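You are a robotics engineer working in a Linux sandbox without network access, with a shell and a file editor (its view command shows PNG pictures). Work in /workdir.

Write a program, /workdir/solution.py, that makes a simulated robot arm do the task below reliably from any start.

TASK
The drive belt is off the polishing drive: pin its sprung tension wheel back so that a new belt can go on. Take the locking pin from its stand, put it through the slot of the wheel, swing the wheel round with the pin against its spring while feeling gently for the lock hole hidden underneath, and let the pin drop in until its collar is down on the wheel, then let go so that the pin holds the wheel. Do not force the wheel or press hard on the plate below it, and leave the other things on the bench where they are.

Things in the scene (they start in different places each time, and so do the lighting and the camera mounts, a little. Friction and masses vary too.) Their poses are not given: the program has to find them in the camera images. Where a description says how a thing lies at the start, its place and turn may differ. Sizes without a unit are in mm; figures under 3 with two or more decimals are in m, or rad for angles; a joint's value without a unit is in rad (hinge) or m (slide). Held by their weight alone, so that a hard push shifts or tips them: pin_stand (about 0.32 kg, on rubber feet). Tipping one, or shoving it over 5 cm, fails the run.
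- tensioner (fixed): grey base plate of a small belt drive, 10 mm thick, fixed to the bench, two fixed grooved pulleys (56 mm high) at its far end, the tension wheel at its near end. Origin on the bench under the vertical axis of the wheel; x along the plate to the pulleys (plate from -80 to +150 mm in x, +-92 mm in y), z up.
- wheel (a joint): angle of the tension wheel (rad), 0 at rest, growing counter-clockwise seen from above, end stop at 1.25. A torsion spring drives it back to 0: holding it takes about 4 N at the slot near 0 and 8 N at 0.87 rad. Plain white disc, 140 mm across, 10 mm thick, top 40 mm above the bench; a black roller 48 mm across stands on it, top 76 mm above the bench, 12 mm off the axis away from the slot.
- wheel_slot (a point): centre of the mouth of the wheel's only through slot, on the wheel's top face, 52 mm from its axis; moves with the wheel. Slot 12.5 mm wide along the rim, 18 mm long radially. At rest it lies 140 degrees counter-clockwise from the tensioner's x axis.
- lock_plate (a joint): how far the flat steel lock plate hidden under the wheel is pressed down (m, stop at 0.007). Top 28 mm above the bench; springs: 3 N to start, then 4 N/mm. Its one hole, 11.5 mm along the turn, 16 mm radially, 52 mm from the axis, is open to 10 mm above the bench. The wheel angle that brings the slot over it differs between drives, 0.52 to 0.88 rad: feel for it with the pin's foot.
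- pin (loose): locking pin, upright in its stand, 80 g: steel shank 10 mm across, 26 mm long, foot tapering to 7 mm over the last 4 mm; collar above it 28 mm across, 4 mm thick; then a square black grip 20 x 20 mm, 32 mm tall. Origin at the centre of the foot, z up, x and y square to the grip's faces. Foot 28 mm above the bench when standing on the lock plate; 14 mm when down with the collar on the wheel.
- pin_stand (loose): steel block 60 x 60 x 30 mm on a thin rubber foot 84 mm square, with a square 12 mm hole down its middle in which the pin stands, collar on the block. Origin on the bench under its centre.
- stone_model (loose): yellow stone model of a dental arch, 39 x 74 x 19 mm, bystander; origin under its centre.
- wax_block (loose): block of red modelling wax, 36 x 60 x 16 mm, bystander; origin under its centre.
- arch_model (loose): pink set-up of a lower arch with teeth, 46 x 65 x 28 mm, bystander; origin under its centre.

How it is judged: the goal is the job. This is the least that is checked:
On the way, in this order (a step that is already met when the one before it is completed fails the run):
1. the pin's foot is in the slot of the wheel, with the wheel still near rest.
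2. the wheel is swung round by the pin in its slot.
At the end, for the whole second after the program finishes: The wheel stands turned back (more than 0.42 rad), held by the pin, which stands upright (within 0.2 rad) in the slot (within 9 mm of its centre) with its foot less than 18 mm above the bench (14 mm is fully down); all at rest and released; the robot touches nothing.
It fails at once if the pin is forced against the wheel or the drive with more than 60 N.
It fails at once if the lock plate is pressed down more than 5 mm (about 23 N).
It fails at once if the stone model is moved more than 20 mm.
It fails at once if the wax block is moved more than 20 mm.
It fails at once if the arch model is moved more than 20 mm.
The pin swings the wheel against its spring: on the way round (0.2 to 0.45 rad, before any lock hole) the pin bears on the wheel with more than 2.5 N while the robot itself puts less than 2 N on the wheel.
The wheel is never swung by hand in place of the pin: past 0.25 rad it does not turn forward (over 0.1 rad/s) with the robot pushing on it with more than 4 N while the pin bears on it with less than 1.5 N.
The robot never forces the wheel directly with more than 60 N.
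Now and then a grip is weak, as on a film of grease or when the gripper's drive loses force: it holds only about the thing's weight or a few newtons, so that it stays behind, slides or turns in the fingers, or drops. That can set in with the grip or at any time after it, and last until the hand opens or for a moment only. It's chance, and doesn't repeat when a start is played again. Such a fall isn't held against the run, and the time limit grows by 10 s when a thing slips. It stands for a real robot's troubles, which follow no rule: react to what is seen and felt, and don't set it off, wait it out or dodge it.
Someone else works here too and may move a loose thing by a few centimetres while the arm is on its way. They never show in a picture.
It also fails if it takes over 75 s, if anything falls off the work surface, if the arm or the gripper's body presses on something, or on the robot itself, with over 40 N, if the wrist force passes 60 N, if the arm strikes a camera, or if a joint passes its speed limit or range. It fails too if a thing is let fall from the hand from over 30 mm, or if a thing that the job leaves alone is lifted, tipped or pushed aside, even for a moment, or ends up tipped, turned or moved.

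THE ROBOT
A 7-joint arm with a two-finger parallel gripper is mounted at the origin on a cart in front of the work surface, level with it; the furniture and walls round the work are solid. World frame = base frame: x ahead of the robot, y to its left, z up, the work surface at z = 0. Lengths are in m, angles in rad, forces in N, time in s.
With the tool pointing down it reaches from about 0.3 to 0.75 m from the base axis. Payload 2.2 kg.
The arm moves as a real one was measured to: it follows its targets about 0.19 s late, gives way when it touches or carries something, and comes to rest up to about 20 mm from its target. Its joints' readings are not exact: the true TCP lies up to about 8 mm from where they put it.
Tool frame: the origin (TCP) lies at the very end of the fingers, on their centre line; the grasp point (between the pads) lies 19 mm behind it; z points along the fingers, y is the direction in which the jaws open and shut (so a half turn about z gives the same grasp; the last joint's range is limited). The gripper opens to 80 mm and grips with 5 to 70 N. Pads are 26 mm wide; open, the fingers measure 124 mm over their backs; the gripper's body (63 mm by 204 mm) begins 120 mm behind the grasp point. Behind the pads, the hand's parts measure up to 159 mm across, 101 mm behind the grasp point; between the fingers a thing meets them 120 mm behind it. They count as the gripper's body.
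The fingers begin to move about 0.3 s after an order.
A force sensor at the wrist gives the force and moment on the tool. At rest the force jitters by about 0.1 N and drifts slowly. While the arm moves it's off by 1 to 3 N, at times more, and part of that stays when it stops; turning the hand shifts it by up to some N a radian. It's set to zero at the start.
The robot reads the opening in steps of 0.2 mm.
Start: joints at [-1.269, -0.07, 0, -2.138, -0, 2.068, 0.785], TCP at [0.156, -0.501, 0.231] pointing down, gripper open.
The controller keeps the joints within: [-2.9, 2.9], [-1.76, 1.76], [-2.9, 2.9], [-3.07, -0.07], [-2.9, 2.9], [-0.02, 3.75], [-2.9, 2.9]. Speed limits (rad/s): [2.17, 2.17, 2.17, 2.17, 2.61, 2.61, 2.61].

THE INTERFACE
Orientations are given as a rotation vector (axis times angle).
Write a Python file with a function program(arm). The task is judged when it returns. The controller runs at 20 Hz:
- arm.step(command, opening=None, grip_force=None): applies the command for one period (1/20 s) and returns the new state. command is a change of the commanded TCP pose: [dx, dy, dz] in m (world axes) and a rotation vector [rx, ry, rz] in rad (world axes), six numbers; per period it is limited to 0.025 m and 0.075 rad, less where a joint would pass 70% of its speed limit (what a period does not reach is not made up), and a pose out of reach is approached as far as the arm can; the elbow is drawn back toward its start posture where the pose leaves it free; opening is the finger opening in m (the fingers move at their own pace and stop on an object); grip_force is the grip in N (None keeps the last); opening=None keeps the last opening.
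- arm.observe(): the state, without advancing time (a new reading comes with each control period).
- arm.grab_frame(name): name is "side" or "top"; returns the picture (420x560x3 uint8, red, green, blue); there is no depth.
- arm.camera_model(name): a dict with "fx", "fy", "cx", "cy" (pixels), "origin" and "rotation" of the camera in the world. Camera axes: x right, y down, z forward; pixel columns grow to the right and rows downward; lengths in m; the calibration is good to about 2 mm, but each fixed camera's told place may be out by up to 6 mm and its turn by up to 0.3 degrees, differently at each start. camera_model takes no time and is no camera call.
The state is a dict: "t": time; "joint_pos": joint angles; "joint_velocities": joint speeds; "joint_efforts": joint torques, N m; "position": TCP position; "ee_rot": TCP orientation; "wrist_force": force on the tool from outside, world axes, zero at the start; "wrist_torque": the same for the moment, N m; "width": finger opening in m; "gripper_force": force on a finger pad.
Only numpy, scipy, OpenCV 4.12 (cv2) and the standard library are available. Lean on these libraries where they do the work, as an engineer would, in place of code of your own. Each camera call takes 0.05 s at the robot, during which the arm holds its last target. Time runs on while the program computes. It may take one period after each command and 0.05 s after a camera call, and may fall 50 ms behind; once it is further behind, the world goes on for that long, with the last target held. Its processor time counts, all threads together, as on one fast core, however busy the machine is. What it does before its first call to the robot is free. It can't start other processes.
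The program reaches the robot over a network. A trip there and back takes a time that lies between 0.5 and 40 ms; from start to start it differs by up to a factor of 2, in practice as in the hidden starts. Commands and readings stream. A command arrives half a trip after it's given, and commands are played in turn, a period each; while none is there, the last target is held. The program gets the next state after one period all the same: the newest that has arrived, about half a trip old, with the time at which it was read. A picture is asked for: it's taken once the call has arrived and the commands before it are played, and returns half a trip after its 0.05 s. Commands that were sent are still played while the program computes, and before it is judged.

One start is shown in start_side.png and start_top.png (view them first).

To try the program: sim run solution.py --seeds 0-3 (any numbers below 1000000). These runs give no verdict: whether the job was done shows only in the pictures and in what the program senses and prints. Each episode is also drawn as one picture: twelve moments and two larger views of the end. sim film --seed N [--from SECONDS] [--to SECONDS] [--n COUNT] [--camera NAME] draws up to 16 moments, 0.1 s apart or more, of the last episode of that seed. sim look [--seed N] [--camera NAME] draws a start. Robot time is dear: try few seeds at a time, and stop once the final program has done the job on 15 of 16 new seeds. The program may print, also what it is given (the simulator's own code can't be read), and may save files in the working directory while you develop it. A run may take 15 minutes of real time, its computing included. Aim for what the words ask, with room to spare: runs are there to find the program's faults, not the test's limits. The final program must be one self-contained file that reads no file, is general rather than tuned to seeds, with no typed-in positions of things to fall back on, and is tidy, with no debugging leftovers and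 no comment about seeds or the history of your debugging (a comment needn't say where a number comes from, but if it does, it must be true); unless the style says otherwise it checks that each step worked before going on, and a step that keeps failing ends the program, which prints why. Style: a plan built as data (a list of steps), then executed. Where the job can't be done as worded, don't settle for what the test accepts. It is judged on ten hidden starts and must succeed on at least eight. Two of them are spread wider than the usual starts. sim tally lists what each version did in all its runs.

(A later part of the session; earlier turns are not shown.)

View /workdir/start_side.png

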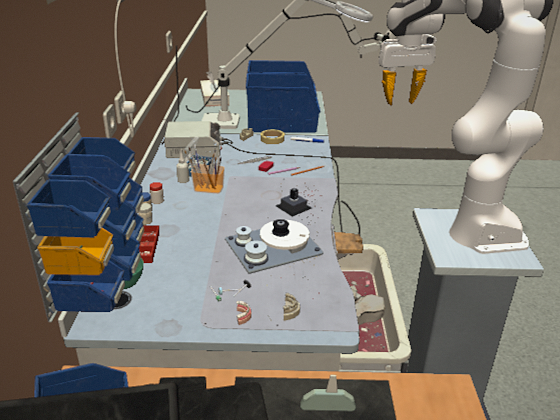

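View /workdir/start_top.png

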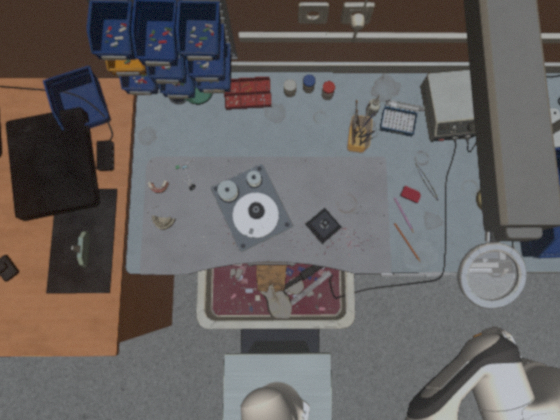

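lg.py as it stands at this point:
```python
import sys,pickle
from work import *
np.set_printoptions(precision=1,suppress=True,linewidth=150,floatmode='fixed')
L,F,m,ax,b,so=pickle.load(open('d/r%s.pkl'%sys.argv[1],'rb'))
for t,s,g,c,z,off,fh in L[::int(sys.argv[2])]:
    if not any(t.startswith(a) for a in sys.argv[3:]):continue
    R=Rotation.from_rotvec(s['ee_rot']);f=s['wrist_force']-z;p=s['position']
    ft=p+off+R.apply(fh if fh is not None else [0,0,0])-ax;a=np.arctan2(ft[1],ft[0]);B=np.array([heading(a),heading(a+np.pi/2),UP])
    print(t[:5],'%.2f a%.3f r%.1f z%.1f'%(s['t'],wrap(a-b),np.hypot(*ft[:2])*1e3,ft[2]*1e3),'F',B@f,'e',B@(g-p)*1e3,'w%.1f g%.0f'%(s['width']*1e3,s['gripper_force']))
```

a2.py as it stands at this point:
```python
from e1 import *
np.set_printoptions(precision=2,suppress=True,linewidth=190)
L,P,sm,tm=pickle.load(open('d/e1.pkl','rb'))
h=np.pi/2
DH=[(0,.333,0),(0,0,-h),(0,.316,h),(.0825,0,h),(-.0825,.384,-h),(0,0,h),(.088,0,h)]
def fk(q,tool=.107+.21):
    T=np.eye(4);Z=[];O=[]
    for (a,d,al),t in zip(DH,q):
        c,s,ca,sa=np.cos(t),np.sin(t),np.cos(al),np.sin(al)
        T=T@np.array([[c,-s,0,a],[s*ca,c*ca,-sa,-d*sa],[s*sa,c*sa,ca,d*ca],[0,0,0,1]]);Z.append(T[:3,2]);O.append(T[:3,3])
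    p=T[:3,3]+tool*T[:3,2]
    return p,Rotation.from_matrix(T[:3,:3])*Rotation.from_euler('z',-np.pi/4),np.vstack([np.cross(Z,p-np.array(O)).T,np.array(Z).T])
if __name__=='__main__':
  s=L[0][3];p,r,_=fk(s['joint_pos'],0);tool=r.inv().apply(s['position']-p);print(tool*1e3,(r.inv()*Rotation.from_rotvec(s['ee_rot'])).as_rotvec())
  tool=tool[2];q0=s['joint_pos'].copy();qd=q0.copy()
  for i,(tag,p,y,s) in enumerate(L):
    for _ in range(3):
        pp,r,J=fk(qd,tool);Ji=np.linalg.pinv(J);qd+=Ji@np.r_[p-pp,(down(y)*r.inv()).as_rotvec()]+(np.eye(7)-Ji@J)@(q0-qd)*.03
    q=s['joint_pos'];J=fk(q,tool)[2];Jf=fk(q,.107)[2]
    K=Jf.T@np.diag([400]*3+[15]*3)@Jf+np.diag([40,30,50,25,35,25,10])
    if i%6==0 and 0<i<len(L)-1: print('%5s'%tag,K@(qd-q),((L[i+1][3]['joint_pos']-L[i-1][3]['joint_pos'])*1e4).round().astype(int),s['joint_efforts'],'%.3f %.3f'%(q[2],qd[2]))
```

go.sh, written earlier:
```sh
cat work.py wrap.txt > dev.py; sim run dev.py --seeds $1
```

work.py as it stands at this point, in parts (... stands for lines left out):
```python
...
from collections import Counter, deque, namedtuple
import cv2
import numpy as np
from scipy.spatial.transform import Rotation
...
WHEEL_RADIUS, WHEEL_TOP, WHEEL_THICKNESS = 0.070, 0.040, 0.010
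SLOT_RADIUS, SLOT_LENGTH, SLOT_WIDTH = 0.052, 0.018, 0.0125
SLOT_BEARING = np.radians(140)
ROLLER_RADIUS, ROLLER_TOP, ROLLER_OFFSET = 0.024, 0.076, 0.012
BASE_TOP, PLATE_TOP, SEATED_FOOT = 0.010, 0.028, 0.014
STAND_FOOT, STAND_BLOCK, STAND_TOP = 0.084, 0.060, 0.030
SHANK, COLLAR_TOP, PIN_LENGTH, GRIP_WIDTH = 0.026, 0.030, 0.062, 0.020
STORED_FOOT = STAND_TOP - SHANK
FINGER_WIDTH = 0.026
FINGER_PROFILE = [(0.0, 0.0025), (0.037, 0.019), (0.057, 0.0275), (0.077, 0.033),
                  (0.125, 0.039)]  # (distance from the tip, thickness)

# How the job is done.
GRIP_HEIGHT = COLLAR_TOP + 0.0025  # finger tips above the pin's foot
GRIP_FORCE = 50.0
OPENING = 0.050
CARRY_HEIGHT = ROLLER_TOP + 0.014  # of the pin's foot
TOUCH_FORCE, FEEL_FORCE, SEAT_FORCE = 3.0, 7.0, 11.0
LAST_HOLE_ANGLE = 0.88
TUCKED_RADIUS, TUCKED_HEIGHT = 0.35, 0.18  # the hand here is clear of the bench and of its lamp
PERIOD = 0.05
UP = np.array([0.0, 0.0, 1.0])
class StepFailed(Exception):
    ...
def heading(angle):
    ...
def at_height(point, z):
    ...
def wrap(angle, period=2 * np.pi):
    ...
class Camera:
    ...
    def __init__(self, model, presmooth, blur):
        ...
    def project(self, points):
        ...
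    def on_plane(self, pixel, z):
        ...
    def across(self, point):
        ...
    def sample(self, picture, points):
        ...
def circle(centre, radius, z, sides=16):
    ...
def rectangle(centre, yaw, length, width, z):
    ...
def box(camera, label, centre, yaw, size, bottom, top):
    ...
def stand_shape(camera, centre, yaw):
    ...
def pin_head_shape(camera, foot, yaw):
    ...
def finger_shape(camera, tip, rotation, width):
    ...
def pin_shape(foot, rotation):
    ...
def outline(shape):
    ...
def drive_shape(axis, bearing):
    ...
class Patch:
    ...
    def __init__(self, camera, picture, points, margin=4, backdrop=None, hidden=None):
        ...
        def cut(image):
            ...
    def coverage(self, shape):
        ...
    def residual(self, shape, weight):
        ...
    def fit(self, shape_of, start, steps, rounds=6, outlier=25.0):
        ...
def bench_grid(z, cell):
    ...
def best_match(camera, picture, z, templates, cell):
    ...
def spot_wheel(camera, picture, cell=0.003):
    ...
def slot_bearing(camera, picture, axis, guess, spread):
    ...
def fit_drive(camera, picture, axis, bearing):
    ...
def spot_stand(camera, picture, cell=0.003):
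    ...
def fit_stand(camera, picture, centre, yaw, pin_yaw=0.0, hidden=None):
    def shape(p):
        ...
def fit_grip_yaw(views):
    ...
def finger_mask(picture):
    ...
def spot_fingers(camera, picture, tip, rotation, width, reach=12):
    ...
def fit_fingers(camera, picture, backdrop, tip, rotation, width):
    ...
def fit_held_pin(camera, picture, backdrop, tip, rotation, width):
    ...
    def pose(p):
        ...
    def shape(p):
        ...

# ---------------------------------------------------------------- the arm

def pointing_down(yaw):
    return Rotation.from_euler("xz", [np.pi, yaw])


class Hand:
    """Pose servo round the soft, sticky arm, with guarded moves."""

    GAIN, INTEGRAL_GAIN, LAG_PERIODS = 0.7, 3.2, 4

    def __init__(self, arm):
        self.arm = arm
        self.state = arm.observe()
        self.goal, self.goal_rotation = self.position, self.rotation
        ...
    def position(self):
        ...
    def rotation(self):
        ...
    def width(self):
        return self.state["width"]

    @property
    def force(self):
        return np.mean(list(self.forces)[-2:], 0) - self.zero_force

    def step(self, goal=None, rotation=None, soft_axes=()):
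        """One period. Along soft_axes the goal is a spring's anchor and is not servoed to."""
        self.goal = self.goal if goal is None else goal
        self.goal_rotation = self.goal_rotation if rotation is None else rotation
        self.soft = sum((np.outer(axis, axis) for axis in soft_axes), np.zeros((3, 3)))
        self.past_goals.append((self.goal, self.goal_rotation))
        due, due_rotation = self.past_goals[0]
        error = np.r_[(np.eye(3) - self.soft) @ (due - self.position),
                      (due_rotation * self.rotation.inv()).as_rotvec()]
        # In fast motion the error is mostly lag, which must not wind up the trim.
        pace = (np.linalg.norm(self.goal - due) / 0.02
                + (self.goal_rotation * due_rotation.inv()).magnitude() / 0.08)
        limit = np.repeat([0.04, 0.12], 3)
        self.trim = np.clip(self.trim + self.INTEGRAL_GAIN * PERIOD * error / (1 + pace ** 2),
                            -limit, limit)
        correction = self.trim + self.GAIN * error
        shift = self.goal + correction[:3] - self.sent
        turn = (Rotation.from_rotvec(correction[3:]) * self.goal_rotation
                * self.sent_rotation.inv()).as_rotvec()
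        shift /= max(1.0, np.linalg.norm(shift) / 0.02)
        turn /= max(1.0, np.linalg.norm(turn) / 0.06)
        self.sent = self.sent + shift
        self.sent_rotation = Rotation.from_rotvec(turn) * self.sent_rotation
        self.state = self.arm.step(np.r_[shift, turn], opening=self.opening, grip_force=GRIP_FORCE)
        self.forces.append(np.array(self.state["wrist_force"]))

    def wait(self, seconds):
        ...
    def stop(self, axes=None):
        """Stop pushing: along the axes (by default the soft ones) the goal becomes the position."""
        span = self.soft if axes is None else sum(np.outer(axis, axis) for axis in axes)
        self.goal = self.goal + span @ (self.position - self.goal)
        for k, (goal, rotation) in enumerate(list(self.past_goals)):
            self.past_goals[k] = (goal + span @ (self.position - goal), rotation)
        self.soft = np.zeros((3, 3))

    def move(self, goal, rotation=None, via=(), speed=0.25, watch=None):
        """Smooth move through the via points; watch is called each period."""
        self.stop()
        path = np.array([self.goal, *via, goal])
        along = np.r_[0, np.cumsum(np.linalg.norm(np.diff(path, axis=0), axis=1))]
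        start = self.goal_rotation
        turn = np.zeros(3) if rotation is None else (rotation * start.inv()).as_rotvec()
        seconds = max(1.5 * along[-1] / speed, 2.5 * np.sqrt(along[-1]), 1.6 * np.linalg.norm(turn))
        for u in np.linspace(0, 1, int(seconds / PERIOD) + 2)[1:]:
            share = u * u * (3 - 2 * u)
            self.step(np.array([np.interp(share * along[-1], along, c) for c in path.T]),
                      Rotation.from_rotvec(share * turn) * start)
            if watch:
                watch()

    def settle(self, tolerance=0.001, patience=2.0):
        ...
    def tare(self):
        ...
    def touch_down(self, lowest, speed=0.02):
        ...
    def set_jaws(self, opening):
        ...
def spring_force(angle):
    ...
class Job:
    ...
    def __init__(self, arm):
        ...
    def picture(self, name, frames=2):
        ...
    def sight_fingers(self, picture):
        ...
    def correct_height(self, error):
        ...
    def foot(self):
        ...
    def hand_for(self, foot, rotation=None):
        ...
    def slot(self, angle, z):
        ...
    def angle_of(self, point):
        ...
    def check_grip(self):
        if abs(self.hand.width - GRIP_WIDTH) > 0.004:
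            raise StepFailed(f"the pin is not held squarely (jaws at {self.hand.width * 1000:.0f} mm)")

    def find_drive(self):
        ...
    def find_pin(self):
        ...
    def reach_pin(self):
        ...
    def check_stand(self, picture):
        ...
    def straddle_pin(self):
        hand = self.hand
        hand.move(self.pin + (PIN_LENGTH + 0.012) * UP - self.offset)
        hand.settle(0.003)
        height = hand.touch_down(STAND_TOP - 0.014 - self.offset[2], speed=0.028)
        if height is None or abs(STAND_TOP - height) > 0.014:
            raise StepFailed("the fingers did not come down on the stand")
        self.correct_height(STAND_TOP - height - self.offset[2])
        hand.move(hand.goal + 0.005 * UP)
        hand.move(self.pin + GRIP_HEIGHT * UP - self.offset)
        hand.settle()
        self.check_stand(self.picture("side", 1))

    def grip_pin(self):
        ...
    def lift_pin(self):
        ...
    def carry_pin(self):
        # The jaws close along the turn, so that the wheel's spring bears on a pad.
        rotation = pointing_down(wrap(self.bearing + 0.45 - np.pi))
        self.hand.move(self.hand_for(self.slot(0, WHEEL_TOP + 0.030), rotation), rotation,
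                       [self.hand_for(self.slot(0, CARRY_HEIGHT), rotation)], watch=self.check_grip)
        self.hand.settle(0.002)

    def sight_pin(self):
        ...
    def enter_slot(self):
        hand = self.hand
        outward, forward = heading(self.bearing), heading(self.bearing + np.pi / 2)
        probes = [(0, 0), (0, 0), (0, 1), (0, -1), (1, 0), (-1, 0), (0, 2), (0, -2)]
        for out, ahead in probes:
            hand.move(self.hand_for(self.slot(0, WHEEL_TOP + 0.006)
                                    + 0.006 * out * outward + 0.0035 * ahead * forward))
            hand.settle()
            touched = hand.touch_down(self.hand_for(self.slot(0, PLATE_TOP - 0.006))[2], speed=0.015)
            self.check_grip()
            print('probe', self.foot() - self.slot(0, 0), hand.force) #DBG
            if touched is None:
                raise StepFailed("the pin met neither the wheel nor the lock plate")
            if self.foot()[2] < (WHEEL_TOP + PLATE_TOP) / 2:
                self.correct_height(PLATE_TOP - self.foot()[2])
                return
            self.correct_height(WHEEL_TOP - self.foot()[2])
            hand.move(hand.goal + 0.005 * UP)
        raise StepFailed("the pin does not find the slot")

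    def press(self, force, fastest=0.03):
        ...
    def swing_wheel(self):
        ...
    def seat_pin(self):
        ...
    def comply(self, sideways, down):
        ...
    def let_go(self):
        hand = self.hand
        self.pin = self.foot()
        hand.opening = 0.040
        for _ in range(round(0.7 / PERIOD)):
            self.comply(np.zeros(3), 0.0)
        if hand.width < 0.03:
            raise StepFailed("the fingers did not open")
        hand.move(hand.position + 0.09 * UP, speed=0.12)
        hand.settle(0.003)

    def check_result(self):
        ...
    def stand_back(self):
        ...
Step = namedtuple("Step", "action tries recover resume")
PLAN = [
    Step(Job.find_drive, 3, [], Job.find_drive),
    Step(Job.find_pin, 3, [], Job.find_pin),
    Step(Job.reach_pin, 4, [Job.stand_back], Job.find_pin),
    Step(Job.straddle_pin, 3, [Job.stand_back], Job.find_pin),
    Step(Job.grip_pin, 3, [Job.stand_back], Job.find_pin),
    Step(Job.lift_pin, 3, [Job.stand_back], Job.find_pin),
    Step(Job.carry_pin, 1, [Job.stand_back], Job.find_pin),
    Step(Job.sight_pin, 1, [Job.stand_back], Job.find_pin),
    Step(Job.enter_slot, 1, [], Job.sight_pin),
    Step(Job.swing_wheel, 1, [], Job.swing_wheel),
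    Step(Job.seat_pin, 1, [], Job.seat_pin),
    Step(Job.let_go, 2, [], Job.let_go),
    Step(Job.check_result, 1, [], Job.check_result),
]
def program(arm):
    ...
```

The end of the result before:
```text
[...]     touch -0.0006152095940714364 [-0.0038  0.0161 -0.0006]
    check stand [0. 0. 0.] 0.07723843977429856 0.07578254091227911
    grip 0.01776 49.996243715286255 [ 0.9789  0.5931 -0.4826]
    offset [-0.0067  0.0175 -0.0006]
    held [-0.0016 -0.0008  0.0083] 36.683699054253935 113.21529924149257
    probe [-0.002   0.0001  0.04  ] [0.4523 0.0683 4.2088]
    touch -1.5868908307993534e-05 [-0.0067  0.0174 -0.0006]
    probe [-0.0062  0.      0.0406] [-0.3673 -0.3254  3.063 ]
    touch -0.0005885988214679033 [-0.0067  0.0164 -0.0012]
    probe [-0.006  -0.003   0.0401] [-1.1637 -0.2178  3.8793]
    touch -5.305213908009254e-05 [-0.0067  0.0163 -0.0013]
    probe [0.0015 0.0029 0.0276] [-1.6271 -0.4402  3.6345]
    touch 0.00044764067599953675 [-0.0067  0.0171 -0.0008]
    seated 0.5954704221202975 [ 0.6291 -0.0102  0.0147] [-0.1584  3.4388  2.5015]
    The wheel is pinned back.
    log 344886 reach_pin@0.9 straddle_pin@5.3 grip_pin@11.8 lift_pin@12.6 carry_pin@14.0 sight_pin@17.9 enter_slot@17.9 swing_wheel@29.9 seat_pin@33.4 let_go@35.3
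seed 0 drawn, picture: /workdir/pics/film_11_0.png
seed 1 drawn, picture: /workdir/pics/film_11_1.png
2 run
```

```bash
cd /workdir; python3 lg.py 344886 3 enter swing seat let
```

View /workdir/pics/film_11_1.png

```text
enter 17.96 a0.002 r55.2 z70.2 F [ 1.2 -4.6 -1.4] e [ 0.4  0.6 -3.3] w17.8 g50
enter 18.11 a0.034 r55.9 z69.2 F [ 0.4 -4.8 -0.8] e [ -2.5  -1.5 -15.3] w17.8 g50
enter 18.26 a0.070 r60.3 z64.0 F [ 0.6 -4.8 -0.2] e [ -8.1  -3.4 -18.0] w17.8 g50
enter 18.41 a0.054 r59.4 z53.0 F [-0.1 -4.3 -0.9] e [-7.2 -2.6 -7.0] w17.8 g50
enter 18.56 a0.040 r56.6 z40.5 F [ 4.1 -3.3 12.7] e [-4.5 -2.0  5.5] w17.8 g50
enter 18.71 a0.026 r53.6 z42.1 F [ 0.7 -3.7 -1.3] e [-1.7 -1.4  3.9] w17.8 g50
enter 18.86 a-0.000 r50.8 z44.5 F [ 1.1 -4.3 -0.7] e [ 1.0 -0.1  1.4] w17.8 g50
enter 19.01 a-0.023 r50.6 z45.1 F [ 1.3 -4.1 -1.2] e [1.2 1.1 0.9] w17.8 g50
enter 19.16 a-0.027 r50.8 z45.1 F [ 1.3 -3.9 -1.2] e [1.0 1.3 0.9] w17.8 g50
enter 19.31 a-0.014 r50.4 z45.0 F [ 0.8 -4.1 -1.1] e [1.4 0.6 1.0] w17.8 g50
enter 19.46 a-0.005 r50.3 z45.0 F [ 0.8 -4.2 -1.1] e [1.5 0.1 1.0] w17.8 g50
enter 19.61 a-0.006 r51.2 z44.8 F [ 1.2 -4.1 -1.1] e [0.7 0.2 1.2] w17.8 g50
enter 19.76 a-0.011 r51.9 z45.1 F [ 1.1 -4.2 -1.2] e [-0.0  0.5  0.9] w17.8 g50
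enter 19.91 a-0.010 r51.6 z45.7 F [ 1.1 -4.2 -1.3] e [0.3 0.5 0.3] w17.8 g50
enter 20.06 a0.001 r51.3 z45.8 F [0.5 0.0 0.2] e [ 0.7 -0.1 -1.3] w17.8 g50
enter 20.21 a0.004 r51.4 z45.8 F [ 0.2 -0.1 -0.0] e [ 0.5 -0.2 -3.5] w17.8 g50
enter 20.36 a-0.005 r51.8 z45.6 F [ 0.4 -0.1  0.1] e [ 0.2  0.3 -5.6] w17.8 g50
enter 20.51 a-0.002 r52.7 z43.7 F [-0.3 -0.6  0.3] e [-0.6  0.2 -5.9] w17.8 g50
enter 20.66 a0.016 r53.9 z40.0 F [-0.5 -0.2  4.4] e [-1.7 -0.7 -4.5] w17.8 g50
enter 20.81 a0.016 r53.8 z40.0 F [-0.0 -0.0  4.1] e [-1.6 -0.7  2.5] w17.8 g50
enter 20.96 a0.011 r53.2 z40.5 F [0.3 0.0 0.8] e [-1.1 -0.5  5.0] w17.8 g50
enter 21.11 a0.009 r52.6 z41.0 F [ 0.1 -0.0 -0.0] e [-0.5 -0.4  5.0] w17.8 g50
enter 21.26 a-0.005 r51.1 z42.4 F [ 0.2 -0.3 -0.3] e [0.9 0.3 3.6] w17.8 g50
enter 21.41 a-0.019 r50.0 z44.5 F [0.0 0.1 0.2] e [1.9 1.0 1.5] w17.8 g50
enter 21.56 a-0.028 r49.6 z45.8 F [ 0.2 -0.1  0.3] e [2.3 1.4 0.2] w17.8 g50
enter 21.71 a-0.028 r49.6 z45.9 F [ 0.2 -0.1  0.2] e [2.3 1.4 0.1] w17.8 g50
enter 21.86 a-0.026 r49.5 z45.9 F [ 0.2 -0.3  0.4] e [2.3 1.3 0.1] w17.8 g50
enter 22.01 a-0.024 r49.5 z45.9 F [ 0.0 -0.2 -0.0] e [2.4 1.2 0.1] w17.8 g50
enter 22.16 a-0.026 r49.6 z45.9 F [ 0.1 -0.2 -0.0] e [2.3 1.3 0.1] w17.8 g50
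enter 22.31 a-0.027 r49.8 z45.8 F [-0.0 -0.2 -0.1] e [2.1 1.4 0.2] w17.8 g50
enter 22.46 a-0.021 r50.2 z45.7 F [-0.1 -0.1  0.1] e [1.8 1.1 0.3] w17.8 g50
enter 22.61 a-0.015 r50.4 z45.5 F [ 0.0 -0.2  0.3] e [1.5 0.8 0.5] w17.8 g50
enter 22.76 a-0.009 r50.9 z45.5 F [ 0.0 -0.1  0.3] e [1.1 0.5 0.5] w17.8 g50
enter 22.91 a-0.007 r51.4 z45.9 F [-0.1 -0.4  0.2] e [0.6 0.4 0.1] w17.8 g50
enter 23.06 a-0.005 r51.7 z46.2 F [ 0.2  0.1 -0.1] e [ 0.3  0.3 -1.0] w17.8 g50
enter 23.21 a0.001 r52.1 z45.9 F [-0.2 -0.1 -0.0] e [-0.1 -0.0 -2.9] w17.8 g50
enter 23.36 a0.015 r53.3 z44.8 F [0.2 0.4 0.1] e [-1.2 -0.8 -4.0] w17.8 g50
enter 23.51 a0.031 r55.0 z43.2 F [-0.3  0.2 -0.3] e [-2.8 -1.5 -4.7] w17.8 g50
enter 23.66 a0.043 r56.6 z41.9 F [ 0.1  0.5 -0.1] e [-4.4 -2.1 -5.6] w17.8 g50
enter 23.81 a0.051 r57.6 z40.6 F [-0.2  0.4  3.0] e [-5.3 -2.5 -6.6] w17.8 g50
enter 23.96 a0.062 r56.5 z40.0 F [0.4 0.2 2.9] e [-4.8 -2.2  2.5] w17.8 g50
enter 24.11 a0.057 r55.8 z40.3 F [ 0.1  0.3 -0.5] e [-3.9 -1.3  4.9] w17.8 g50
enter 24.26 a0.051 r54.4 z41.5 F [0.0 0.1 0.0] e [-2.1  0.9  4.5] w17.8 g50
enter 24.41 a0.055 r51.8 z43.8 F [ 0.0  0.0 -0.5] e [0.3 0.6 2.2] w17.8 g50
enter 24.56 a0.064 r50.5 z45.9 F [ 0.4  0.4 -0.3] e [1.6 0.2 0.1] w17.8 g50
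enter 24.71 a0.062 r50.2 z46.5 F [ 0.2  0.2 -0.7] e [ 1.8  0.3 -0.5] w17.8 g50
enter 24.86 a0.058 r50.3 z46.5 F [-0.0  0.3 -0.1] e [ 1.7  0.4 -0.5] w17.8 g50
enter 25.01 a0.054 r50.4 z46.5 F [-0.3  0.2 -0.2] e [ 1.6  0.6 -0.5] w17.8 g50
enter 25.16 a0.052 r50.5 z46.5 F [-0.1  0.1 -0.3] e [ 1.6  0.7 -0.5] w17.8 g50
enter 25.31 a0.052 r50.5 z46.5 F [-0.2  0.2 -0.3] e [ 1.6  0.7 -0.5] w17.8 g50
enter 25.46 a0.052 r50.5 z46.5 F [ 0.0  0.3 -0.3] e [ 1.6  0.8 -0.5] w17.8 g50
enter 25.61 a0.052 r50.5 z46.5 F [ 0.0  0.0 -0.1] e [ 1.5  0.7 -0.5] w17.8 g50
enter 25.76 a0.055 r50.9 z46.1 F [-0.0  0.2 -0.3] e [ 1.2  0.6 -0.1] w17.8 g50
enter 25.91 a0.059 r51.3 z45.8 F [-0.0  0.0 -0.4] e [0.8 0.4 0.2] w17.8 g50
enter 26.06 a0.060 r51.4 z45.7 F [-0.2  0.0 -0.3] e [0.7 0.4 0.3] w17.8 g50
enter 26.21 a0.060 r51.4 z45.7 F [-0.3 -0.2  0.1] e [ 0.7  0.4 -1.9] w17.8 g50
enter 26.36 a0.067 r52.2 z45.0 F [-0.2  0.0 -0.1] e [-0.1  0.0 -3.5] w17.8 g50
enter 26.51 a0.080 r53.9 z43.5 F [ 0.2  0.1 -0.2] e [-1.7 -0.6 -4.2] w17.8 g50
enter 26.66 a0.095 r55.8 z41.8 F [-0.1  0.2  0.2] e [-3.5 -1.4 -4.8] w17.8 g50
enter 26.81 a0.104 r56.8 z40.3 F [0.1 0.5 0.4] e [-4.5 -1.8 -5.6] w17.8 g50
enter 26.96 a0.095 r55.5 z40.0 F [1.1 0.5 4.1] e [-3.2 -1.3  0.8] w17.8 g50
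enter 27.11 a0.087 r54.5 z40.1 F [0.5 0.5 1.9] e [-2.4 -0.9  4.9] w17.8 g50
enter 27.26 a0.084 r54.3 z40.3 F [ 0.2  0.6 -0.1] e [-2.5 -5.4  5.4] w17.8 g50
enter 27.41 a0.033 r52.6 z42.4 F [0.2 0.3 0.1] e [-0.8 -5.3  3.6] w17.8 g50
enter 27.56 a-0.078 r50.6 z46.2 F [-0.5  0.1  0.4] e [ 1.3  0.4 -0.2] w17.8 g50
enter 27.71 a-0.142 r51.0 z47.4 F [ 0.3 -0.0  0.2] e [ 0.7  3.6 -1.4] w17.8 g50
enter 27.86 a-0.107 r50.7 z47.2 F [ 0.2 -0.0  0.1] e [ 1.1  1.9 -1.2] w17.8 g50
enter 28.01 a-0.040 r50.8 z46.6 F [-0.3  0.4  0.2] e [ 1.2 -1.5 -0.7] w17.8 g50
enter 28.16 a-0.041 r51.5 z46.4 F [ 0.0 -0.0  0.1] e [ 0.5 -1.4 -0.4] w17.8 g50
enter 28.31 a-0.067 r52.5 z46.3 F [0.0 0.1 0.1] e [-0.4 -0.1 -0.3] w17.8 g50
enter 28.46 a-0.073 r53.1 z46.1 F [-0.1  0.2 -0.0] e [-1.0  0.3 -0.8] w17.8 g50
enter 28.61 a-0.069 r52.7 z45.9 F [-0.3  0.3  0.3] e [-0.6  0.0 -2.9] w17.8 g50
enter 28.76 a-0.060 r52.6 z44.3 F [-0.0  0.0  0.4] e [-0.5 -0.4 -3.6] w17.8 g50
enter 28.91 a-0.049 r53.6 z41.4 F [0.0 0.2 0.2] e [-1.3 -0.9 -2.9] w17.8 g50
enter 29.06 a-0.039 r54.5 z38.4 F [-0.1 -0.1 -0.4] e [-2.1 -1.3 -2.1] w17.8 g50
enter 29.21 a-0.036 r54.8 z36.6 F [ 0.2 -0.2 -0.2] e [-2.4 -1.5 -2.6] w17.8 g50
enter 29.36 a-0.033 r55.1 z35.3 F [0.0 0.1 0.1] e [-2.7 -1.6 -3.6] w17.8 g50
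enter 29.51 a-0.047 r53.9 z33.5 F [ 0.2 -0.1 -0.1] e [-1.5 -0.9 -3.9] w17.8 g50
enter 29.66 a-0.061 r52.4 z30.2 F [-0.3  0.1 -0.1] e [-0.2 -0.3 -2.9] w17.8 g50
enter 29.81 a-0.063 r52.1 z27.6 F [1.5 1.5 4.1] e [ 0.2 -0.2 -2.5] w17.8 g50
swing 29.96 a-0.076 r52.3 z28.1 F [0.9 1.2 3.8] e [-0.2  0.7  0.6] w17.8 g50
swing 30.11 a-0.076 r51.7 z28.3 F [1.1 1.3 3.7] e [0.3 2.2 1.1] w17.8 g50
swing 30.26 a-0.075 r50.6 z28.5 F [0.4 0.1 0.0] e [1.2 4.2 0.7] w17.8 g50
swing 30.41 a-0.056 r49.6 z28.5 F [ 0.2 -0.7  0.3] e [ 2.1  5.3 -1.4] w17.8 g50
swing 30.56 a-0.045 r49.6 z28.3 F [ 1.6 -0.9  4.1] e [ 2.0  6.8 -2.2] w17.8 g50
swing 30.71 a-0.038 r49.5 z27.9 F [ 2.0 -1.5  5.0] e [ 1.7  8.5 -0.8] w17.8 g50
swing 30.86 a-0.018 r49.6 z28.1 F [ 1.3 -3.7  3.4] e [1.4 9.4 0.2] w17.8 g50
swing 31.01 a-0.010 r49.6 z28.3 F [ 0.8 -5.2  2.3] e [ 1.0 11.0  0.2] w17.8 g50
swing 31.16 a0.050 r49.5 z28.3 F [ 1.1 -5.7  2.4] e [ 1.3 10.0 -0.3] w17.8 g50
swing 31.31 a0.148 r49.4 z28.3 F [-0.2 -6.4  3.3] e [ 1.9  7.1 -3.7] w17.8 g50
swing 31.46 a0.217 r49.4 z28.2 F [-0.5 -6.5  5.0] e [ 2.1  5.6 -6.0] w17.8 g50
swing 31.61 a0.245 r49.5 z28.1 F [-0.9 -6.6  5.4] e [ 1.9  6.3 -7.2] w17.8 g50
swing 31.76 a0.277 r49.8 z27.8 F [-1.1 -7.4  6.2] e [ 1.6  6.7 -8.1] w17.8 g50
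swing 31.91 a0.334 r50.1 z27.6 F [-1.3 -7.9  6.5] e [ 1.5  5.2 -8.6] w17.8 g50
swing 32.06 a0.388 r50.5 z27.5 F [-1.6 -7.7  6.7] e [ 1.2  3.4 -8.7] w17.8 g50
swing 32.21 a0.414 r50.9 z27.4 F [-1.4 -7.8  7.0] e [ 0.9  3.1 -8.8] w17.8 g50
swing 32.36 a0.428 r51.0 z27.4 F [-1.2 -8.1  7.6] e [ 0.8  3.5 -8.8] w17.8 g50
swing 32.51 a0.450 r51.1 z27.4 F [-1.5 -8.2  7.6] e [ 0.6  3.4 -8.4] w17.8 g50
swing 32.66 a0.485 r51.3 z27.3 F [-1.5 -8.1  7.4] e [ 0.5  2.7 -8.1] w17.8 g50
swing 32.81 a0.517 r51.4 z27.3 F [-1.6 -8.5  7.6] e [ 0.4  2.0 -7.7] w17.8 g50
swing 32.96 a0.536 r51.6 z27.2 F [-1.4 -8.4  7.3] e [ 0.3  2.1 -7.2] w17.8 g50
swing 33.11 a0.551 r51.7 z27.2 F [-1.2 -8.3  7.0] e [ 0.2  2.4 -6.8] w17.8 g50
swing 33.26 a0.580 r52.3 z26.9 F [-2.6 -7.5  3.3] e [-0.4  1.9 -6.5] w17.8 g50
seat_ 33.41 a0.626 r56.9 z23.4 F [-6.5 -7.3  0.2] e [-5.3  0.2 -6.1] w17.8 g50
seat_ 33.56 a0.629 r56.8 z23.3 F [-4.8 -7.3  2.1] e [ -7.7  -0.0 -10.5] w17.8 g50
seat_ 33.71 a0.629 r56.6 z22.5 F [-4.7 -7.6  3.1] e [ -9.7  -0.2 -14.2] w17.8 g50
seat_ 33.86 a0.630 r56.3 z19.0 F [-4.4 -7.3  3.1] e [-11.4  -0.4 -15.2] w17.8 g50
seat_ 34.01 a0.632 r55.8 z14.4 F [ 0.5 -7.9  9.9] e [-12.7  -0.5 -15.1] w17.8 g50
seat_ 34.16 a0.632 r55.8 z14.5 F [ 0.2 -8.3 10.0] e [-12.8  -1.0 -17.0] w17.8 g50
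seat_ 34.31 a0.632 r55.8 z14.5 F [ 0.2 -8.3 10.0] e [-12.7  -2.5 -15.7] w17.8 g50
seat_ 34.46 a0.631 r55.8 z14.5 F [ 0.4 -7.6 10.1] e [-12.5  -5.5 -10.4] w17.8 g50
seat_ 34.61 a0.629 r55.7 z14.5 F [ 0.7 -6.2  9.2] e [-12.2  -8.4  -5.1] w17.8 g50
seat_ 34.76 a0.626 r55.6 z14.6 F [ 0.9 -5.0  6.4] e [-11.8 -11.0  -0.9] w17.8 g50
seat_ 34.91 a0.607 r55.5 z14.7 F [ 1.4 -5.3  5.3] e [-11.0 -12.5   1.4] w17.8 g50
seat_ 35.06 a0.597 r55.6 z14.7 F [ 0.3 -4.0  3.3] e [-10.4 -13.9   2.6] w17.8 g50
seat_ 35.21 a0.596 r55.6 z14.7 F [-0.1 -3.5  2.6] e [-10.3 -15.6   2.9] w17.8 g50
let_g 35.36 a0.595 r55.7 z14.7 F [-0.7 -2.9  2.3] e [-10.4 -17.1   4.0] w17.8 g50
let_g 35.51 a0.594 r55.7 z14.8 F [-0.9 -2.3  1.1] e [-10.8 -18.3   5.5] w17.8 g50
let_g 35.66 a0.596 r55.9 z14.8 F [ 0.1 -0.7  0.6] e [-11.5 -19.4   6.2] w23.3 g0
let_g 35.81 a0.634 r57.0 z15.0 F [-0.0 -0.1  1.3] e [-13.4 -21.2   6.7] w37.1 g0
let_g 35.96 a0.653 r57.5 z16.0 F [0.3 0.0 1.7] e [-14.1 -22.0   6.6] w40.0 g0
let_g 36.11 a0.684 r59.2 z16.7 F [-0.4 -1.2  1.4] e [-1.7 -1.8  3.6] w40.0 g0
let_g 36.26 a0.820 r64.1 z18.4 F [-2.2 -5.3  3.1] e [-7.5 -9.5 12.8] w40.2 g3
let_g 36.41 a0.825 r64.6 z23.2 F [-0.3 -1.6 -1.1] e [-8.3 -9.8 23.4] w40.0 g1
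let_g 36.56 a0.789 r63.6 z32.6 F [-0.3 -2.1 -1.8] e [-7.1 -7.8 31.4] w40.0 g1
let_g 36.71 a0.773 r64.2 z54.5 F [-0.0  0.6  0.9] e [-7.5 -6.9 26.5] w40.0 g0
let_g 36.86 a0.784 r62.2 z82.5 F [ 0.4 -0.2  1.2] e [-5.7 -7.5 12.6] w40.0 g0
let_g 37.01 a0.783 r62.5 z99.5 F [0.5 0.2 2.9] e [-6.0 -7.4  4.6] w40.0 g0
let_g 37.16 a0.761 r63.7 z103.6 F [ 0.5 -0.2  1.0] e [-6.9 -6.2  2.4] w40.0 g0
let_g 37.31 a0.719 r63.1 z105.7 F [ 0.0 -0.4  0.6] e [-6.0 -3.9  0.3] w40.0 g0
let_g 37.46 a0.684 r60.6 z109.1 F [-0.3 -0.2  1.7] e [-3.4 -1.9 -3.1] w40.0 g0
let_g 37.61 a0.676 r59.7 z110.0 F [-0.0 -0.3  1.4] e [-2.5 -1.4 -3.9] w40.0 g0
let_g 37.76 a0.673 r60.3 z107.3 F [-0.2  0.0  0.6] e [-3.0 -1.3 -1.2] w40.0 g0
let_g 37.91 a0.676 r59.7 z104.9 F [ 0.1 -0.3  1.1] e [-2.3 -1.5  1.1] w40.0 g0
let_g 38.06 a0.680 r57.7 z105.4 F [ 0.3 -0.4  0.5] e [-0.4 -1.7  0.7] w40.0 g0
```

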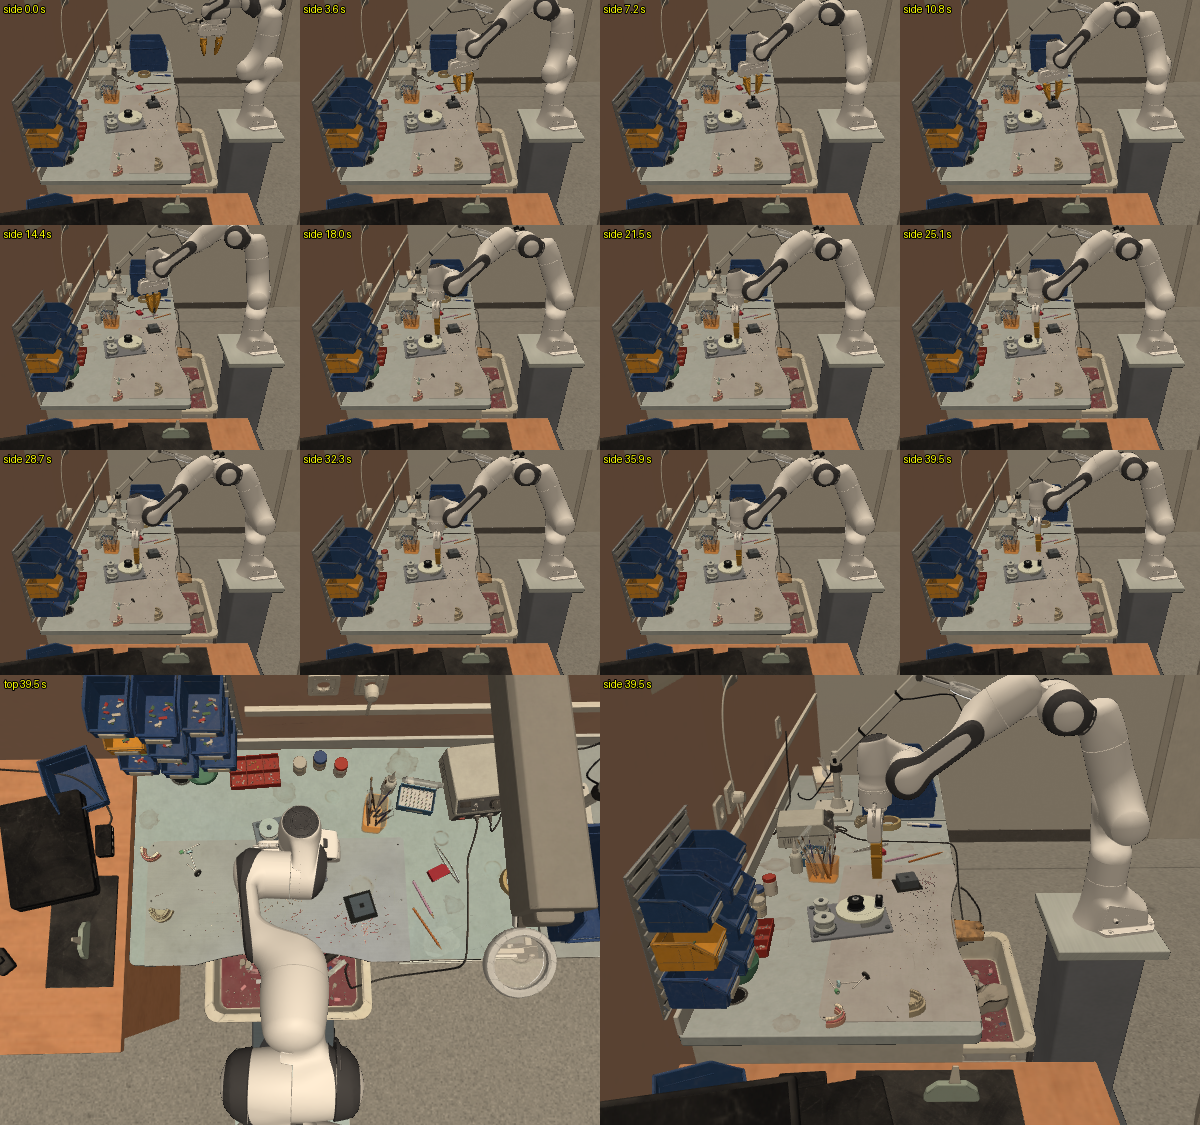

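```bash
cd /workdir; cat > m2.py <<'E'
from a2 import *
src=open('m.py').read();exec(src[src.index('TF='):src.index('q0=')])
def run(q0,kp,ki,al,eps,lag,delay,N=24):
    J=fk(q0,tool)[2];Ji=np.linalg.pinv(J);K,D,M=KD(q0);Mi=np.linalg.inv(M);C=J@np.linalg.inv(K)
    rng=np.random.default_rng(0);dt=.005
    sm=lambda n:(lambda u:u*u*(3-2*u))(np.arange(1,n+1)/n)
    z=np.r_[.005*sm(10),[.005]*30,.005-.0006*np.arange(30),-.013-.02*sm(16),[-.033]*20]
    lat=np.r_[sm(10),np.ones(len(z)-10)];g=np.c_[rng.normal(0,.002,(N,2)),np.zeros((N,4))]
    bias=rng.normal(0,.7,(N,3))@J[:3];tf=TF*rng.uniform(.8,1.25,(N,7))
    q=np.zeros((N,7));v=q.copy();I=np.zeros((N,6));H=[q.copy()]*delay;R=[g*0]*6;E=[];f=q.copy()
    for k in range(len(z)):
        ref=g*lat[k];ref[:,2]=z[k];R.append(ref);x=H[-delay]@J.T
        e=R[-1-lag]-x;I+=ki*.05*e/(1+(abs(R[-1-lag][0,2]-z[k])/.02)**2)
        cmd=ref+I+kp*e+(al*TF*np.tanh((ref-x)@Ji.T/eps))@C.T
        for _ in range(10):
            v=v+dt*((cmd@Ji.T-q)@K-v@D+bias+f)@Mi
            for _ in range(2):
              for j in range(7):
                n=np.clip(f[:,j]-v[:,j]/dt/Mi[j,j],-tf[:,j],tf[:,j]);v+=np.outer(n-f[:,j],Mi[j])*dt;f[:,j]=n
            q=q+v*dt;H.append(q)
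        E.append((q@J.T-ref)[:,:3])
    E=np.array(E)*1e3;l=np.linalg.norm(E[...,:2],axis=2)
    return np.array([l[20].mean(),l[39].mean(),l[40:70].max(0).mean(),l[40:70].max(),l[69].mean(),-E[80:,:,2].min()])
q0=np.array([.05,.62,0,-1.45,0,2.07,.8]);print(fk(q0,tool)[0])
for a in [(.7,3.2,0,1,4),(.7,3.2,0,1,5),(.5,2.5,.6,.003,5),(.3,2,.7,.002,5),(.3,2,.7,.001,5),(.3,2,.8,.002,5),(.3,2,.9,.003,5),(0,2,.8,.002,5),(.3,1.5,.8,.0015,5),(.3,2,.8,.002,6)]: print(a,run(q0,*a,14),run(q0,*a,22))
E
OMP_NUM_THREADS=1 python3 m2.py
```

```text
[0.71 0.04 0.12]
(0.7, 3.2, 0, 1, 4) [1.1  0.53 3.98 5.33 1.01 0.81] [1.16 0.61 4.07 5.37 1.02 2.81]
(0.7, 3.2, 0, 1, 5) [1.22 0.49 3.93 5.34 1.19 0.19] [1.29 0.61 4.1  5.6  1.03 1.53]
(0.5, 2.5, 0.6, 0.003, 5) [ 0.85  0.49  2.72  4.07  0.73 -0.46] [0.79 0.53 2.72 3.63 0.52 0.69]
(0.3, 2, 0.7, 0.002, 5) [ 0.85  0.54  2.44  3.75  0.67 -0.43] [0.81 0.57 2.49 3.35 0.5  0.66]
(0.3, 2, 0.7, 0.001, 5) [ 0.76  0.46  2.3   3.5   0.52 -0.22] [0.74 0.48 2.37 3.77 0.55 0.82]
(0.3, 2, 0.8, 0.002, 5) [ 0.74  0.52  1.97  3.22  0.51 -0.49] [0.73 0.53 2.09 2.93 0.37 0.71]
(0.3, 2, 0.9, 0.003, 5) [ 0.8   0.56  1.74  2.88  0.47 -0.54] [0.78 0.55 1.83 2.72 0.3  0.59]
(0, 2, 0.8, 0.002, 5) [ 0.84  0.53  2.21  3.8   0.44 -0.34] [0.87 0.54 2.35 3.54 0.35 1.  ]
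(0.3, 1.5, 0.8, 0.0015, 5) [ 0.84  0.59  1.87  3.06  0.6  -0.34] [0.84 0.61 1.97 2.97 0.54 0.74]
(0.3, 2, 0.8, 0.002, 6) [ 0.8   0.53  1.96  3.34  0.55 -0.99] [ 0.75  0.56  2.01  3.23  0.42 -0.42]
```

```bash
cd /workdir; cat > ed.py <<'E'
v=open('work.py').read()
def rep(a,b):
    global v
    assert v.count(a)==1,(v.count(a),a)
    v=v.replace(a,b)
def between(a,b,new):
    global v
    assert v.count(a)==1,(v.count(a),a)
    i=v.index(a);j=v.index(b,i) if b else len(v)
    v=v[:i]+new+v[j:]
def save(): open('work.py','w').write(v)
E
python3 - <<'E'
from ed import *
rep('''class Hand:
''','''def jacobian(joints, reach):
    """Of the point that lies `reach` beyond the wrist along the last joint's axis."""
    frame, axes, origins = np.eye(4), [], []
    for (a, d, twist), angle in zip(ARM_LINKS, joints):
        c, s, ct, st = np.cos(angle), np.sin(angle), 1 - abs(twist), twist
        frame = frame @ [[c, -s, 0, a], [s * ct, c * ct, -st, -d * st],
                         [s * st, c * st, ct, d * ct], [0, 0, 0, 1]]
        axes.append(frame[:3, 2])
        origins.append(frame[:3, 3])
    point = origins[-1] + reach * axes[-1]
    return np.hstack([np.cross(axes, point - np.array(origins)), axes]).T


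def friction_lead(joints, motion):
    """Pose offset that makes up for most of the friction of the joints that a motion needs."""
    tool, flange = jacobian(joints, TOOL_REACH), jacobian(joints, FLANGE_REACH)
    stiffness = flange.T @ np.diag(FLANGE_STIFFNESS) @ flange + np.diag(JOINT_STIFFNESS)
    torques = 0.8 * JOINT_FRICTION * np.tanh(np.linalg.pinv(tool) @ motion / 0.002)
    return tool @ np.linalg.solve(stiffness, torques)


class Hand:
''')
rep('''# How the job is done.''','''# The arm: links as (a, d, twist in quarter turns), and a rough model of its compliance.
ARM_LINKS = [(0, 0.333, 0), (0, 0, -1), (0, 0.316, 1), (0.0825, 0, 1), (-0.0825, 0.384, -1),
             (0, 0, 1), (0.088, 0, 1)]
FLANGE_REACH, TOOL_REACH = 0.107, 0.3123
JOINT_FRICTION = np.array([0.8, 1.2, 0.7, 1.0, 0.7, 0.8, 0.44])
JOINT_STIFFNESS = [40, 30, 50, 25, 35, 25, 10]
FLANGE_STIFFNESS = [400, 400, 400, 15, 15, 15]

# How the job is done.''')
rep("0.7, 3.2, 4","0.35, 2.2, 5")
rep('''        error = np.r_[(np.eye(3) - self.soft) @ (due - self.position),
                      (due_rotation * self.rotation.inv()).as_rotvec()]
''','''        error = self.way_to(due, due_rotation)
''')
rep('''    def step(self, goal=None''','''    def way_to(self, position, rotation):
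        return np.r_[(np.eye(3) - self.soft) @ (position - self.position),
                     (rotation * self.rotation.inv()).as_rotvec()]

    def step(self, goal=None''')
rep('''        correction = self.trim + self.GAIN * error
''','''        correction = self.trim + self.GAIN * error + friction_lead(
            self.state["joint_pos"], self.way_to(self.goal, self.goal_rotation))
''')
rep('''    def move(self, goal''','''    def hold_here(self):
        """Make the present position the goal, leaving the arm's command as it is."""
        self.trim[:3] += self.goal - self.position
        self.stop(np.eye(3))

    def move(self, goal''')
rep("2.5 * np.sqrt(along[-1])","3.0 * np.sqrt(along[-1])")
rep('''        hand.move(hand.position + 0.09''','''        hand.hold_here()
        hand.move(hand.position + 0.09''')
rep("self.slot(0, WHEEL_TOP + 0.006)","self.slot(0, WHEEL_TOP + 0.014)")
rep("WHEEL_TOP + 0.030","WHEEL_TOP + 0.024")
rep('''forward))
            hand.settle()''','''forward))
            hand.settle(0.002, 1.0)''')
rep('''self.foot()[2])
            hand.move(hand.goal + 0.005 * UP)''','''self.foot()[2])
            hand.move(hand.goal + 0.014 * UP)''')
rep("abs(self.hand.width - GRIP_WIDTH) > 0.004","not GRIP_WIDTH - 0.005 < self.hand.width < GRIP_WIDTH + 0.002")
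save()
E
sh go.sh 1-8
```

```text
seed 1: ran (35.61 s, 0.44 s of it while the program computed)
  peaks (forces smoothed over 0.04 s; joint_speed as a share of its limit): {'wrist_N': 11.92, 'joint_speed': 0.58}
  printed:
    drive [ 0.6844 -0.0042  0.    ] 2.6536255036313623 [ 0.0033 -0.0104  0.    ]
    stand [ 0.5493 -0.2046  0.    ] [ 0.5475 -0.205   0.    ] 0.49679875021234465
    offset [-0.0035  0.0155  0.    ]
    check stand [-0.  0.  0.] 0.08625802667987231 0.08413790188097652
    touch -0.0006157823043400727 [-0.0035  0.0143 -0.0006]
    check stand [-0.  0.  0.] 0.07685948202923168 0.07625617057300142
    grip 0.01776 49.99471038579941 [ 0.1986  0.6998 -0.1487]
    offset [-0.0066  0.0181 -0.0006]
    held [-0.0001 -0.0011  0.0194] 26.057763080582664 112.77185223937725
    probe [ 0.0005 -0.0002  0.0399] [-0.6896 -0.1984  3.7123]
    touch 9.029946689661367e-05 [-0.0066  0.0183 -0.0005]
    probe [0.0002 0.0001 0.0399] [-0.6349  0.3528  3.8134]
    touch 0.00010116617604287448 [-0.0066  0.0184 -0.0004]
    probe [-0.0014 -0.0031  0.0406] [-1.012  -0.2483  3.6827]
    touch -0.0006275952724109843 [-0.0066  0.0173 -0.0011]
    probe [0.0021 0.0031 0.0278] [-0.9681 -0.2718  4.0827]
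    touch 0.00022367718659456817 [-0.0066  0.0177 -0.0008]
    seated 0.5800121489061558 [ 0.6295 -0.0093  0.0145] [-0.0866  2.0343  3.6163]
    The wheel is pinned back.
    log 344886 reach_pin@0.9 straddle_pin@4.8 grip_pin@10.1 lift_pin@11.0 carry_pin@12.5 sight_pin@16.3 enter_slot@16.4 swing_wheel@26.8 seat_pin@30.3 let_go@32.0
seed 2: ran (27.66 s, 0.42 s of it while the program computed)
  peaks (forces smoothed over 0.04 s; joint_speed as a share of its limit): {'wrist_N': 12.55, 'joint_speed': 0.35}
  printed:
    drive [0.5643 0.1031 0.    ] 2.345153060011747 [0.0038 0.0163 0.    ]
    stand [0.5244 0.3951 0.    ] [0.5235 0.3903 0.    ] -0.19690828783770736
    offset [-0.001   0.0017  0.    ]
    check stand [0. 0. 0.] 0.06236027712060972 0.06244068757866018
    touch -0.0008984386475213678 [-0.0011  0.0006 -0.0009]
    check stand [0. 0. 0.] 0.054463721086175136 0.053646609234989165
    grip 0.01776 49.97776508331299 [ 0.0467 -0.3543 -0.6917]
    offset [ 0.0036  0.0061 -0.0009]
    held [-0.0017 -0.0023 -0.0054] 83.13365551307265 178.70419076839477
    probe [-0.0006  0.0007  0.0287] [-1.5005 -0.1914  3.7791]
    touch -0.0007062202666348605 [ 0.0036  0.005  -0.0016]
    seated 0.5859756711222128 [0.5104 0.1146 0.0142] [1.9497 2.1865 1.745 ]
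    The wheel is pinned back.
    log 331158 reach_pin@0.9 straddle_pin@5.9 grip_pin@11.0 lift_pin@11.8 carry_pin@13.4 sight_pin@15.8 enter_slot@15.9 swing_wheel@19.2 seat_pin@22.5 let_go@24.2
seed 3: ran (28.74 s, 0.56 s of it while the program computed)
  peaks (forces smoothed over 0.04 s; joint_speed as a share of its limit): {'wrist_N': 15.73, 'joint_speed': 0.53}
  printed:
    drive [0.5326 0.0698 0.    ] 2.379005158566348 [-0.0004 -0.0048  0.    ]
    stand [ 0.5236 -0.1307  0.    ] [ 0.5217 -0.1333  0.    ] 0.6027026363341081
    offset [ 0.0005 -0.0018  0.    ]
    check stand [ 0. -0.  0.] 0.16310303175275412 0.16163674393241137
    touch 0.00016037241905869984 [ 0.0005 -0.0015  0.0002]
    check stand [0.0006 0.0003 0.    ] 0.18010769742361013 0.1810412362802083
    grip 0.01776 49.99959468841553 [ 0.5115  0.9495 -0.9005]
    offset [-0.0027  0.0039  0.0002]
    held [-0.0004 -0.0017  0.006 ] 39.65270155527035 142.0949868040369
    probe [0.0007 0.0002 0.0284] [-1.0579  0.4444  4.3939]
    touch -0.00042748855234989516 [-0.0027  0.0032 -0.0003]
    seated 0.696560410828321 [0.4759 0.0735 0.0142] [1.7471 2.6412 3.1168]
    The wheel is pinned back.
    log 346408 reach_pin@1.0 straddle_pin@4.8 grip_pin@9.9 lift_pin@10.8 carry_pin@12.3 sight_pin@16.1 enter_slot@16.1 swing_wheel@19.5 seat_pin@23.5 let_go@25.3
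seed 4: ran (27.87 s, 0.5 s of it while the program computed)
  peaks (forces smoothed over 0.04 s; joint_speed as a share of its limit): {'wrist_N': 6.85, 'joint_speed': 0.61}
  printed:
    drive [0.7128 0.0378 0.    ] 2.2200980922843603 [0.0078 0.001  0.    ]
    stand [ 0.6489 -0.2289  0.    ] [ 0.6505 -0.2288  0.    ] 0.10316396877563846
    offset [-0.0025  0.0187  0.    ]
    check stand [-0.  0.  0.] 0.06448004398412073 0.06317931866857081
    touch -0.0012004211812398288 [-0.0024  0.0163 -0.0012]
    check stand [0. 0. 0.] 0.05034662356102123 0.05068474989265355
    grip 0.01776 49.86991435289383 [-0.1029  0.1952  0.3598]
    offset [-0.0063 -0.0053 -0.0012]
    held [-0.0033  0.0088 -0.0236] 163.73078049066947 432.92763145823403
    probe [0.0006 0.001  0.0303] [-0.8888  0.4116  3.7124]
    touch -0.0023019625594685213 [-0.006  -0.0091 -0.0035]
    swing_wheel failed: the lock hole was not felt
    Giving up.
    log 346770 reach_pin@1.0 straddle_pin@6.1 grip_pin@10.8 lift_pin@11.6 carry_pin@13.2 sight_pin@17.2 enter_slot@17.2 swing_wheel@20.2
seed 5: ran (27.87 s, 0.62 s of it while the program computed)
  peaks (forces smoothed over 0.04 s; joint_speed as a share of its limit): {'wrist_N': 12.14, 'joint_speed': 0.33}
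  printed:
    drive [0.6854 0.0438 0.    ] 1.902684711534843 [0.0013 0.0056 0.    ]
    stand [0.5008 0.3169 0.    ] [0.499 0.315 0.   ] -0.39400425919636356
    offset [-0.0038  0.0008  0.    ]
    check stand [-0. -0.  0.] 0.031232016098047287 0.031716933374566256
    touch -0.0005794146470381213 [-0.0039 -0.     -0.0006]
    check stand [-0.  0.  0.] 0.016735294717241556 0.017290836198347752
    grip 0.017982 49.98978674411774 [ 0.4028 -0.5958  0.5818]
    offset [-0.001   0.0062 -0.0006]
    held [-0.0002 -0.0023 -0.0037] 112.5334521600312 255.5823525495987
    probe [ 0.0007 -0.0003  0.0296] [-0.6986  0.1811  3.2191]
    touch -0.0015754745569028054 [-0.0008  0.0037 -0.0022]
    seated 0.5813792260789583 [0.6426 0.0768 0.014 ] [3.9084 2.2394 2.7625]
    The wheel is pinned back.
    log 320159 reach_pin@1.0 straddle_pin@6.0 grip_pin@10.8 lift_pin@11.7 carry_pin@13.2 sight_pin@16.2 enter_slot@16.2 swing_wheel@19.5 seat_pin@22.8 let_go@24.4
seed 6: ran (28.61 s, 0.46 s of it while the program computed)
  peaks (forces smoothed over 0.04 s; joint_speed as a share of its limit): {'wrist_N': 12.19, 'joint_speed': 0.35}
  printed:
    drive [0.676  0.0902 0.    ] 2.5036889496439936 [0.0008 0.0027 0.    ]
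    stand [0.4778 0.3662 0.    ] [0.479  0.3692 0.    ] -0.6488752117893174
    offset [-0.0056  0.006   0.    ]
    check stand [-0. -0.  0.] 0.04789051553932518 0.049072387178700126
    touch -0.0006210686456436486 [-0.0056  0.0052 -0.0006]
    check stand [ 0. -0.  0.] 0.03977327345044625 0.041550919419117364
    grip 0.01776 49.998256266117096 [-0.0501 -0.3067  0.3822]
    offset [-0.0041  0.01   -0.0006]
    held [ 0.0006  0.0004 -0.0044] 48.26582910253403 174.8746726792779
    probe [0.0007 0.0003 0.0302] [-0.7985 -0.1346  3.5672]
    touch -0.002232767817301095 [-0.0039  0.0065 -0.0029]
    seated 0.8229628742028154 [0.6211 0.0799 0.0143] [-0.2474  3.2413  3.753 ]
    The wheel is pinned back.
    log 328048 reach_pin@1.0 straddle_pin@6.0 grip_pin@10.4 lift_pin@11.2 carry_pin@12.8 sight_pin@15.8 enter_slot@15.8 swing_wheel@18.4 seat_pin@23.4 let_go@25.2
seed 7: ran (24.03 s, 0.86 s of it while the program computed)
  peaks (forces smoothed over 0.04 s; joint_speed as a share of its limit): {'wrist_N': 2.13, 'joint_speed': 0.59}
  printed:
    drive [0.6848 0.0537 0.    ] 2.2348680415246247 [0.0025 0.0067 0.    ]
    stand [ 0.6268 -0.2232  0.    ] [ 0.6262 -0.2218  0.    ] -0.23813479782047217
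    reach_pin failed: the fingers cannot be seen
    stand [ 0.6268 -0.2232  0.    ] [ 0.6261 -0.2218  0.    ] -0.23649569029183565
    reach_pin failed: the fingers cannot be seen
    stand [ 0.6268 -0.2232  0.    ] [ 0.6261 -0.2218  0.    ] -0.23078398858327206
    reach_pin failed: the fingers cannot be seen
    stand [ 0.6268 -0.2232  0.    ] [ 0.6261 -0.2218  0.    ] -0.2345896796031004
    reach_pin failed: the fingers cannot be seen
    Giving up.
    log 345609 reach_pin@0.9 stand_back@5.1 reach_pin@8.2 stand_back@11.1 reach_pin@14.1 stand_back@16.9 reach_pin@20.0
seed 8: ran (18.62 s, 0.42 s of it while the program computed)
  peaks (forces smoothed over 0.04 s; joint_speed as a share of its limit): {'wrist_N': 8.91, 'joint_speed': 0.5}
  printed:
    drive [ 0.6696 -0.0192  0.    ] 2.8665428359016323 [-0.0019 -0.0043  0.    ]
    stand [0.4624 0.3288 0.    ] [0.462  0.3302 0.    ] 0.359803185654615
    offset [-0.004   0.0034  0.    ]
    check stand [-0. -0.  0.] 0.06039042225473696 0.06190002009851327
    touch -0.0003113751242893835 [-0.004   0.003  -0.0003]
    check stand [-0. -0.  0.] 0.04910111959273378 0.054985997996410116
    grip 0.01776 49.99756157398224 [-0.4424  0.351   0.2324]
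    sight_pin failed: the fingers cannot be seen
    Giving up.
    log 320403 reach_pin@0.9 straddle_pin@5.8 grip_pin@11.4 lift_pin@12.3 carry_pin@13.8 sight_pin@17.3
seed 1 drawn, picture: /workdir/pics/film_19_1.png
seed 2 drawn, picture: /workdir/pics/film_19_2.png
seed 3 drawn, picture: /workdir/pics/film_19_3.png
seed 4 drawn, picture: /workdir/pics/film_19_4.png
seed 5 drawn, picture: /workdir/pics/film_19_5.png
seed 6 drawn, picture: /workdir/pics/film_19_6.png
seed 7 drawn, picture: /workdir/pics/film_19_7.png
seed 8 drawn, picture: /workdir/pics/film_19_8.png
8 run
```

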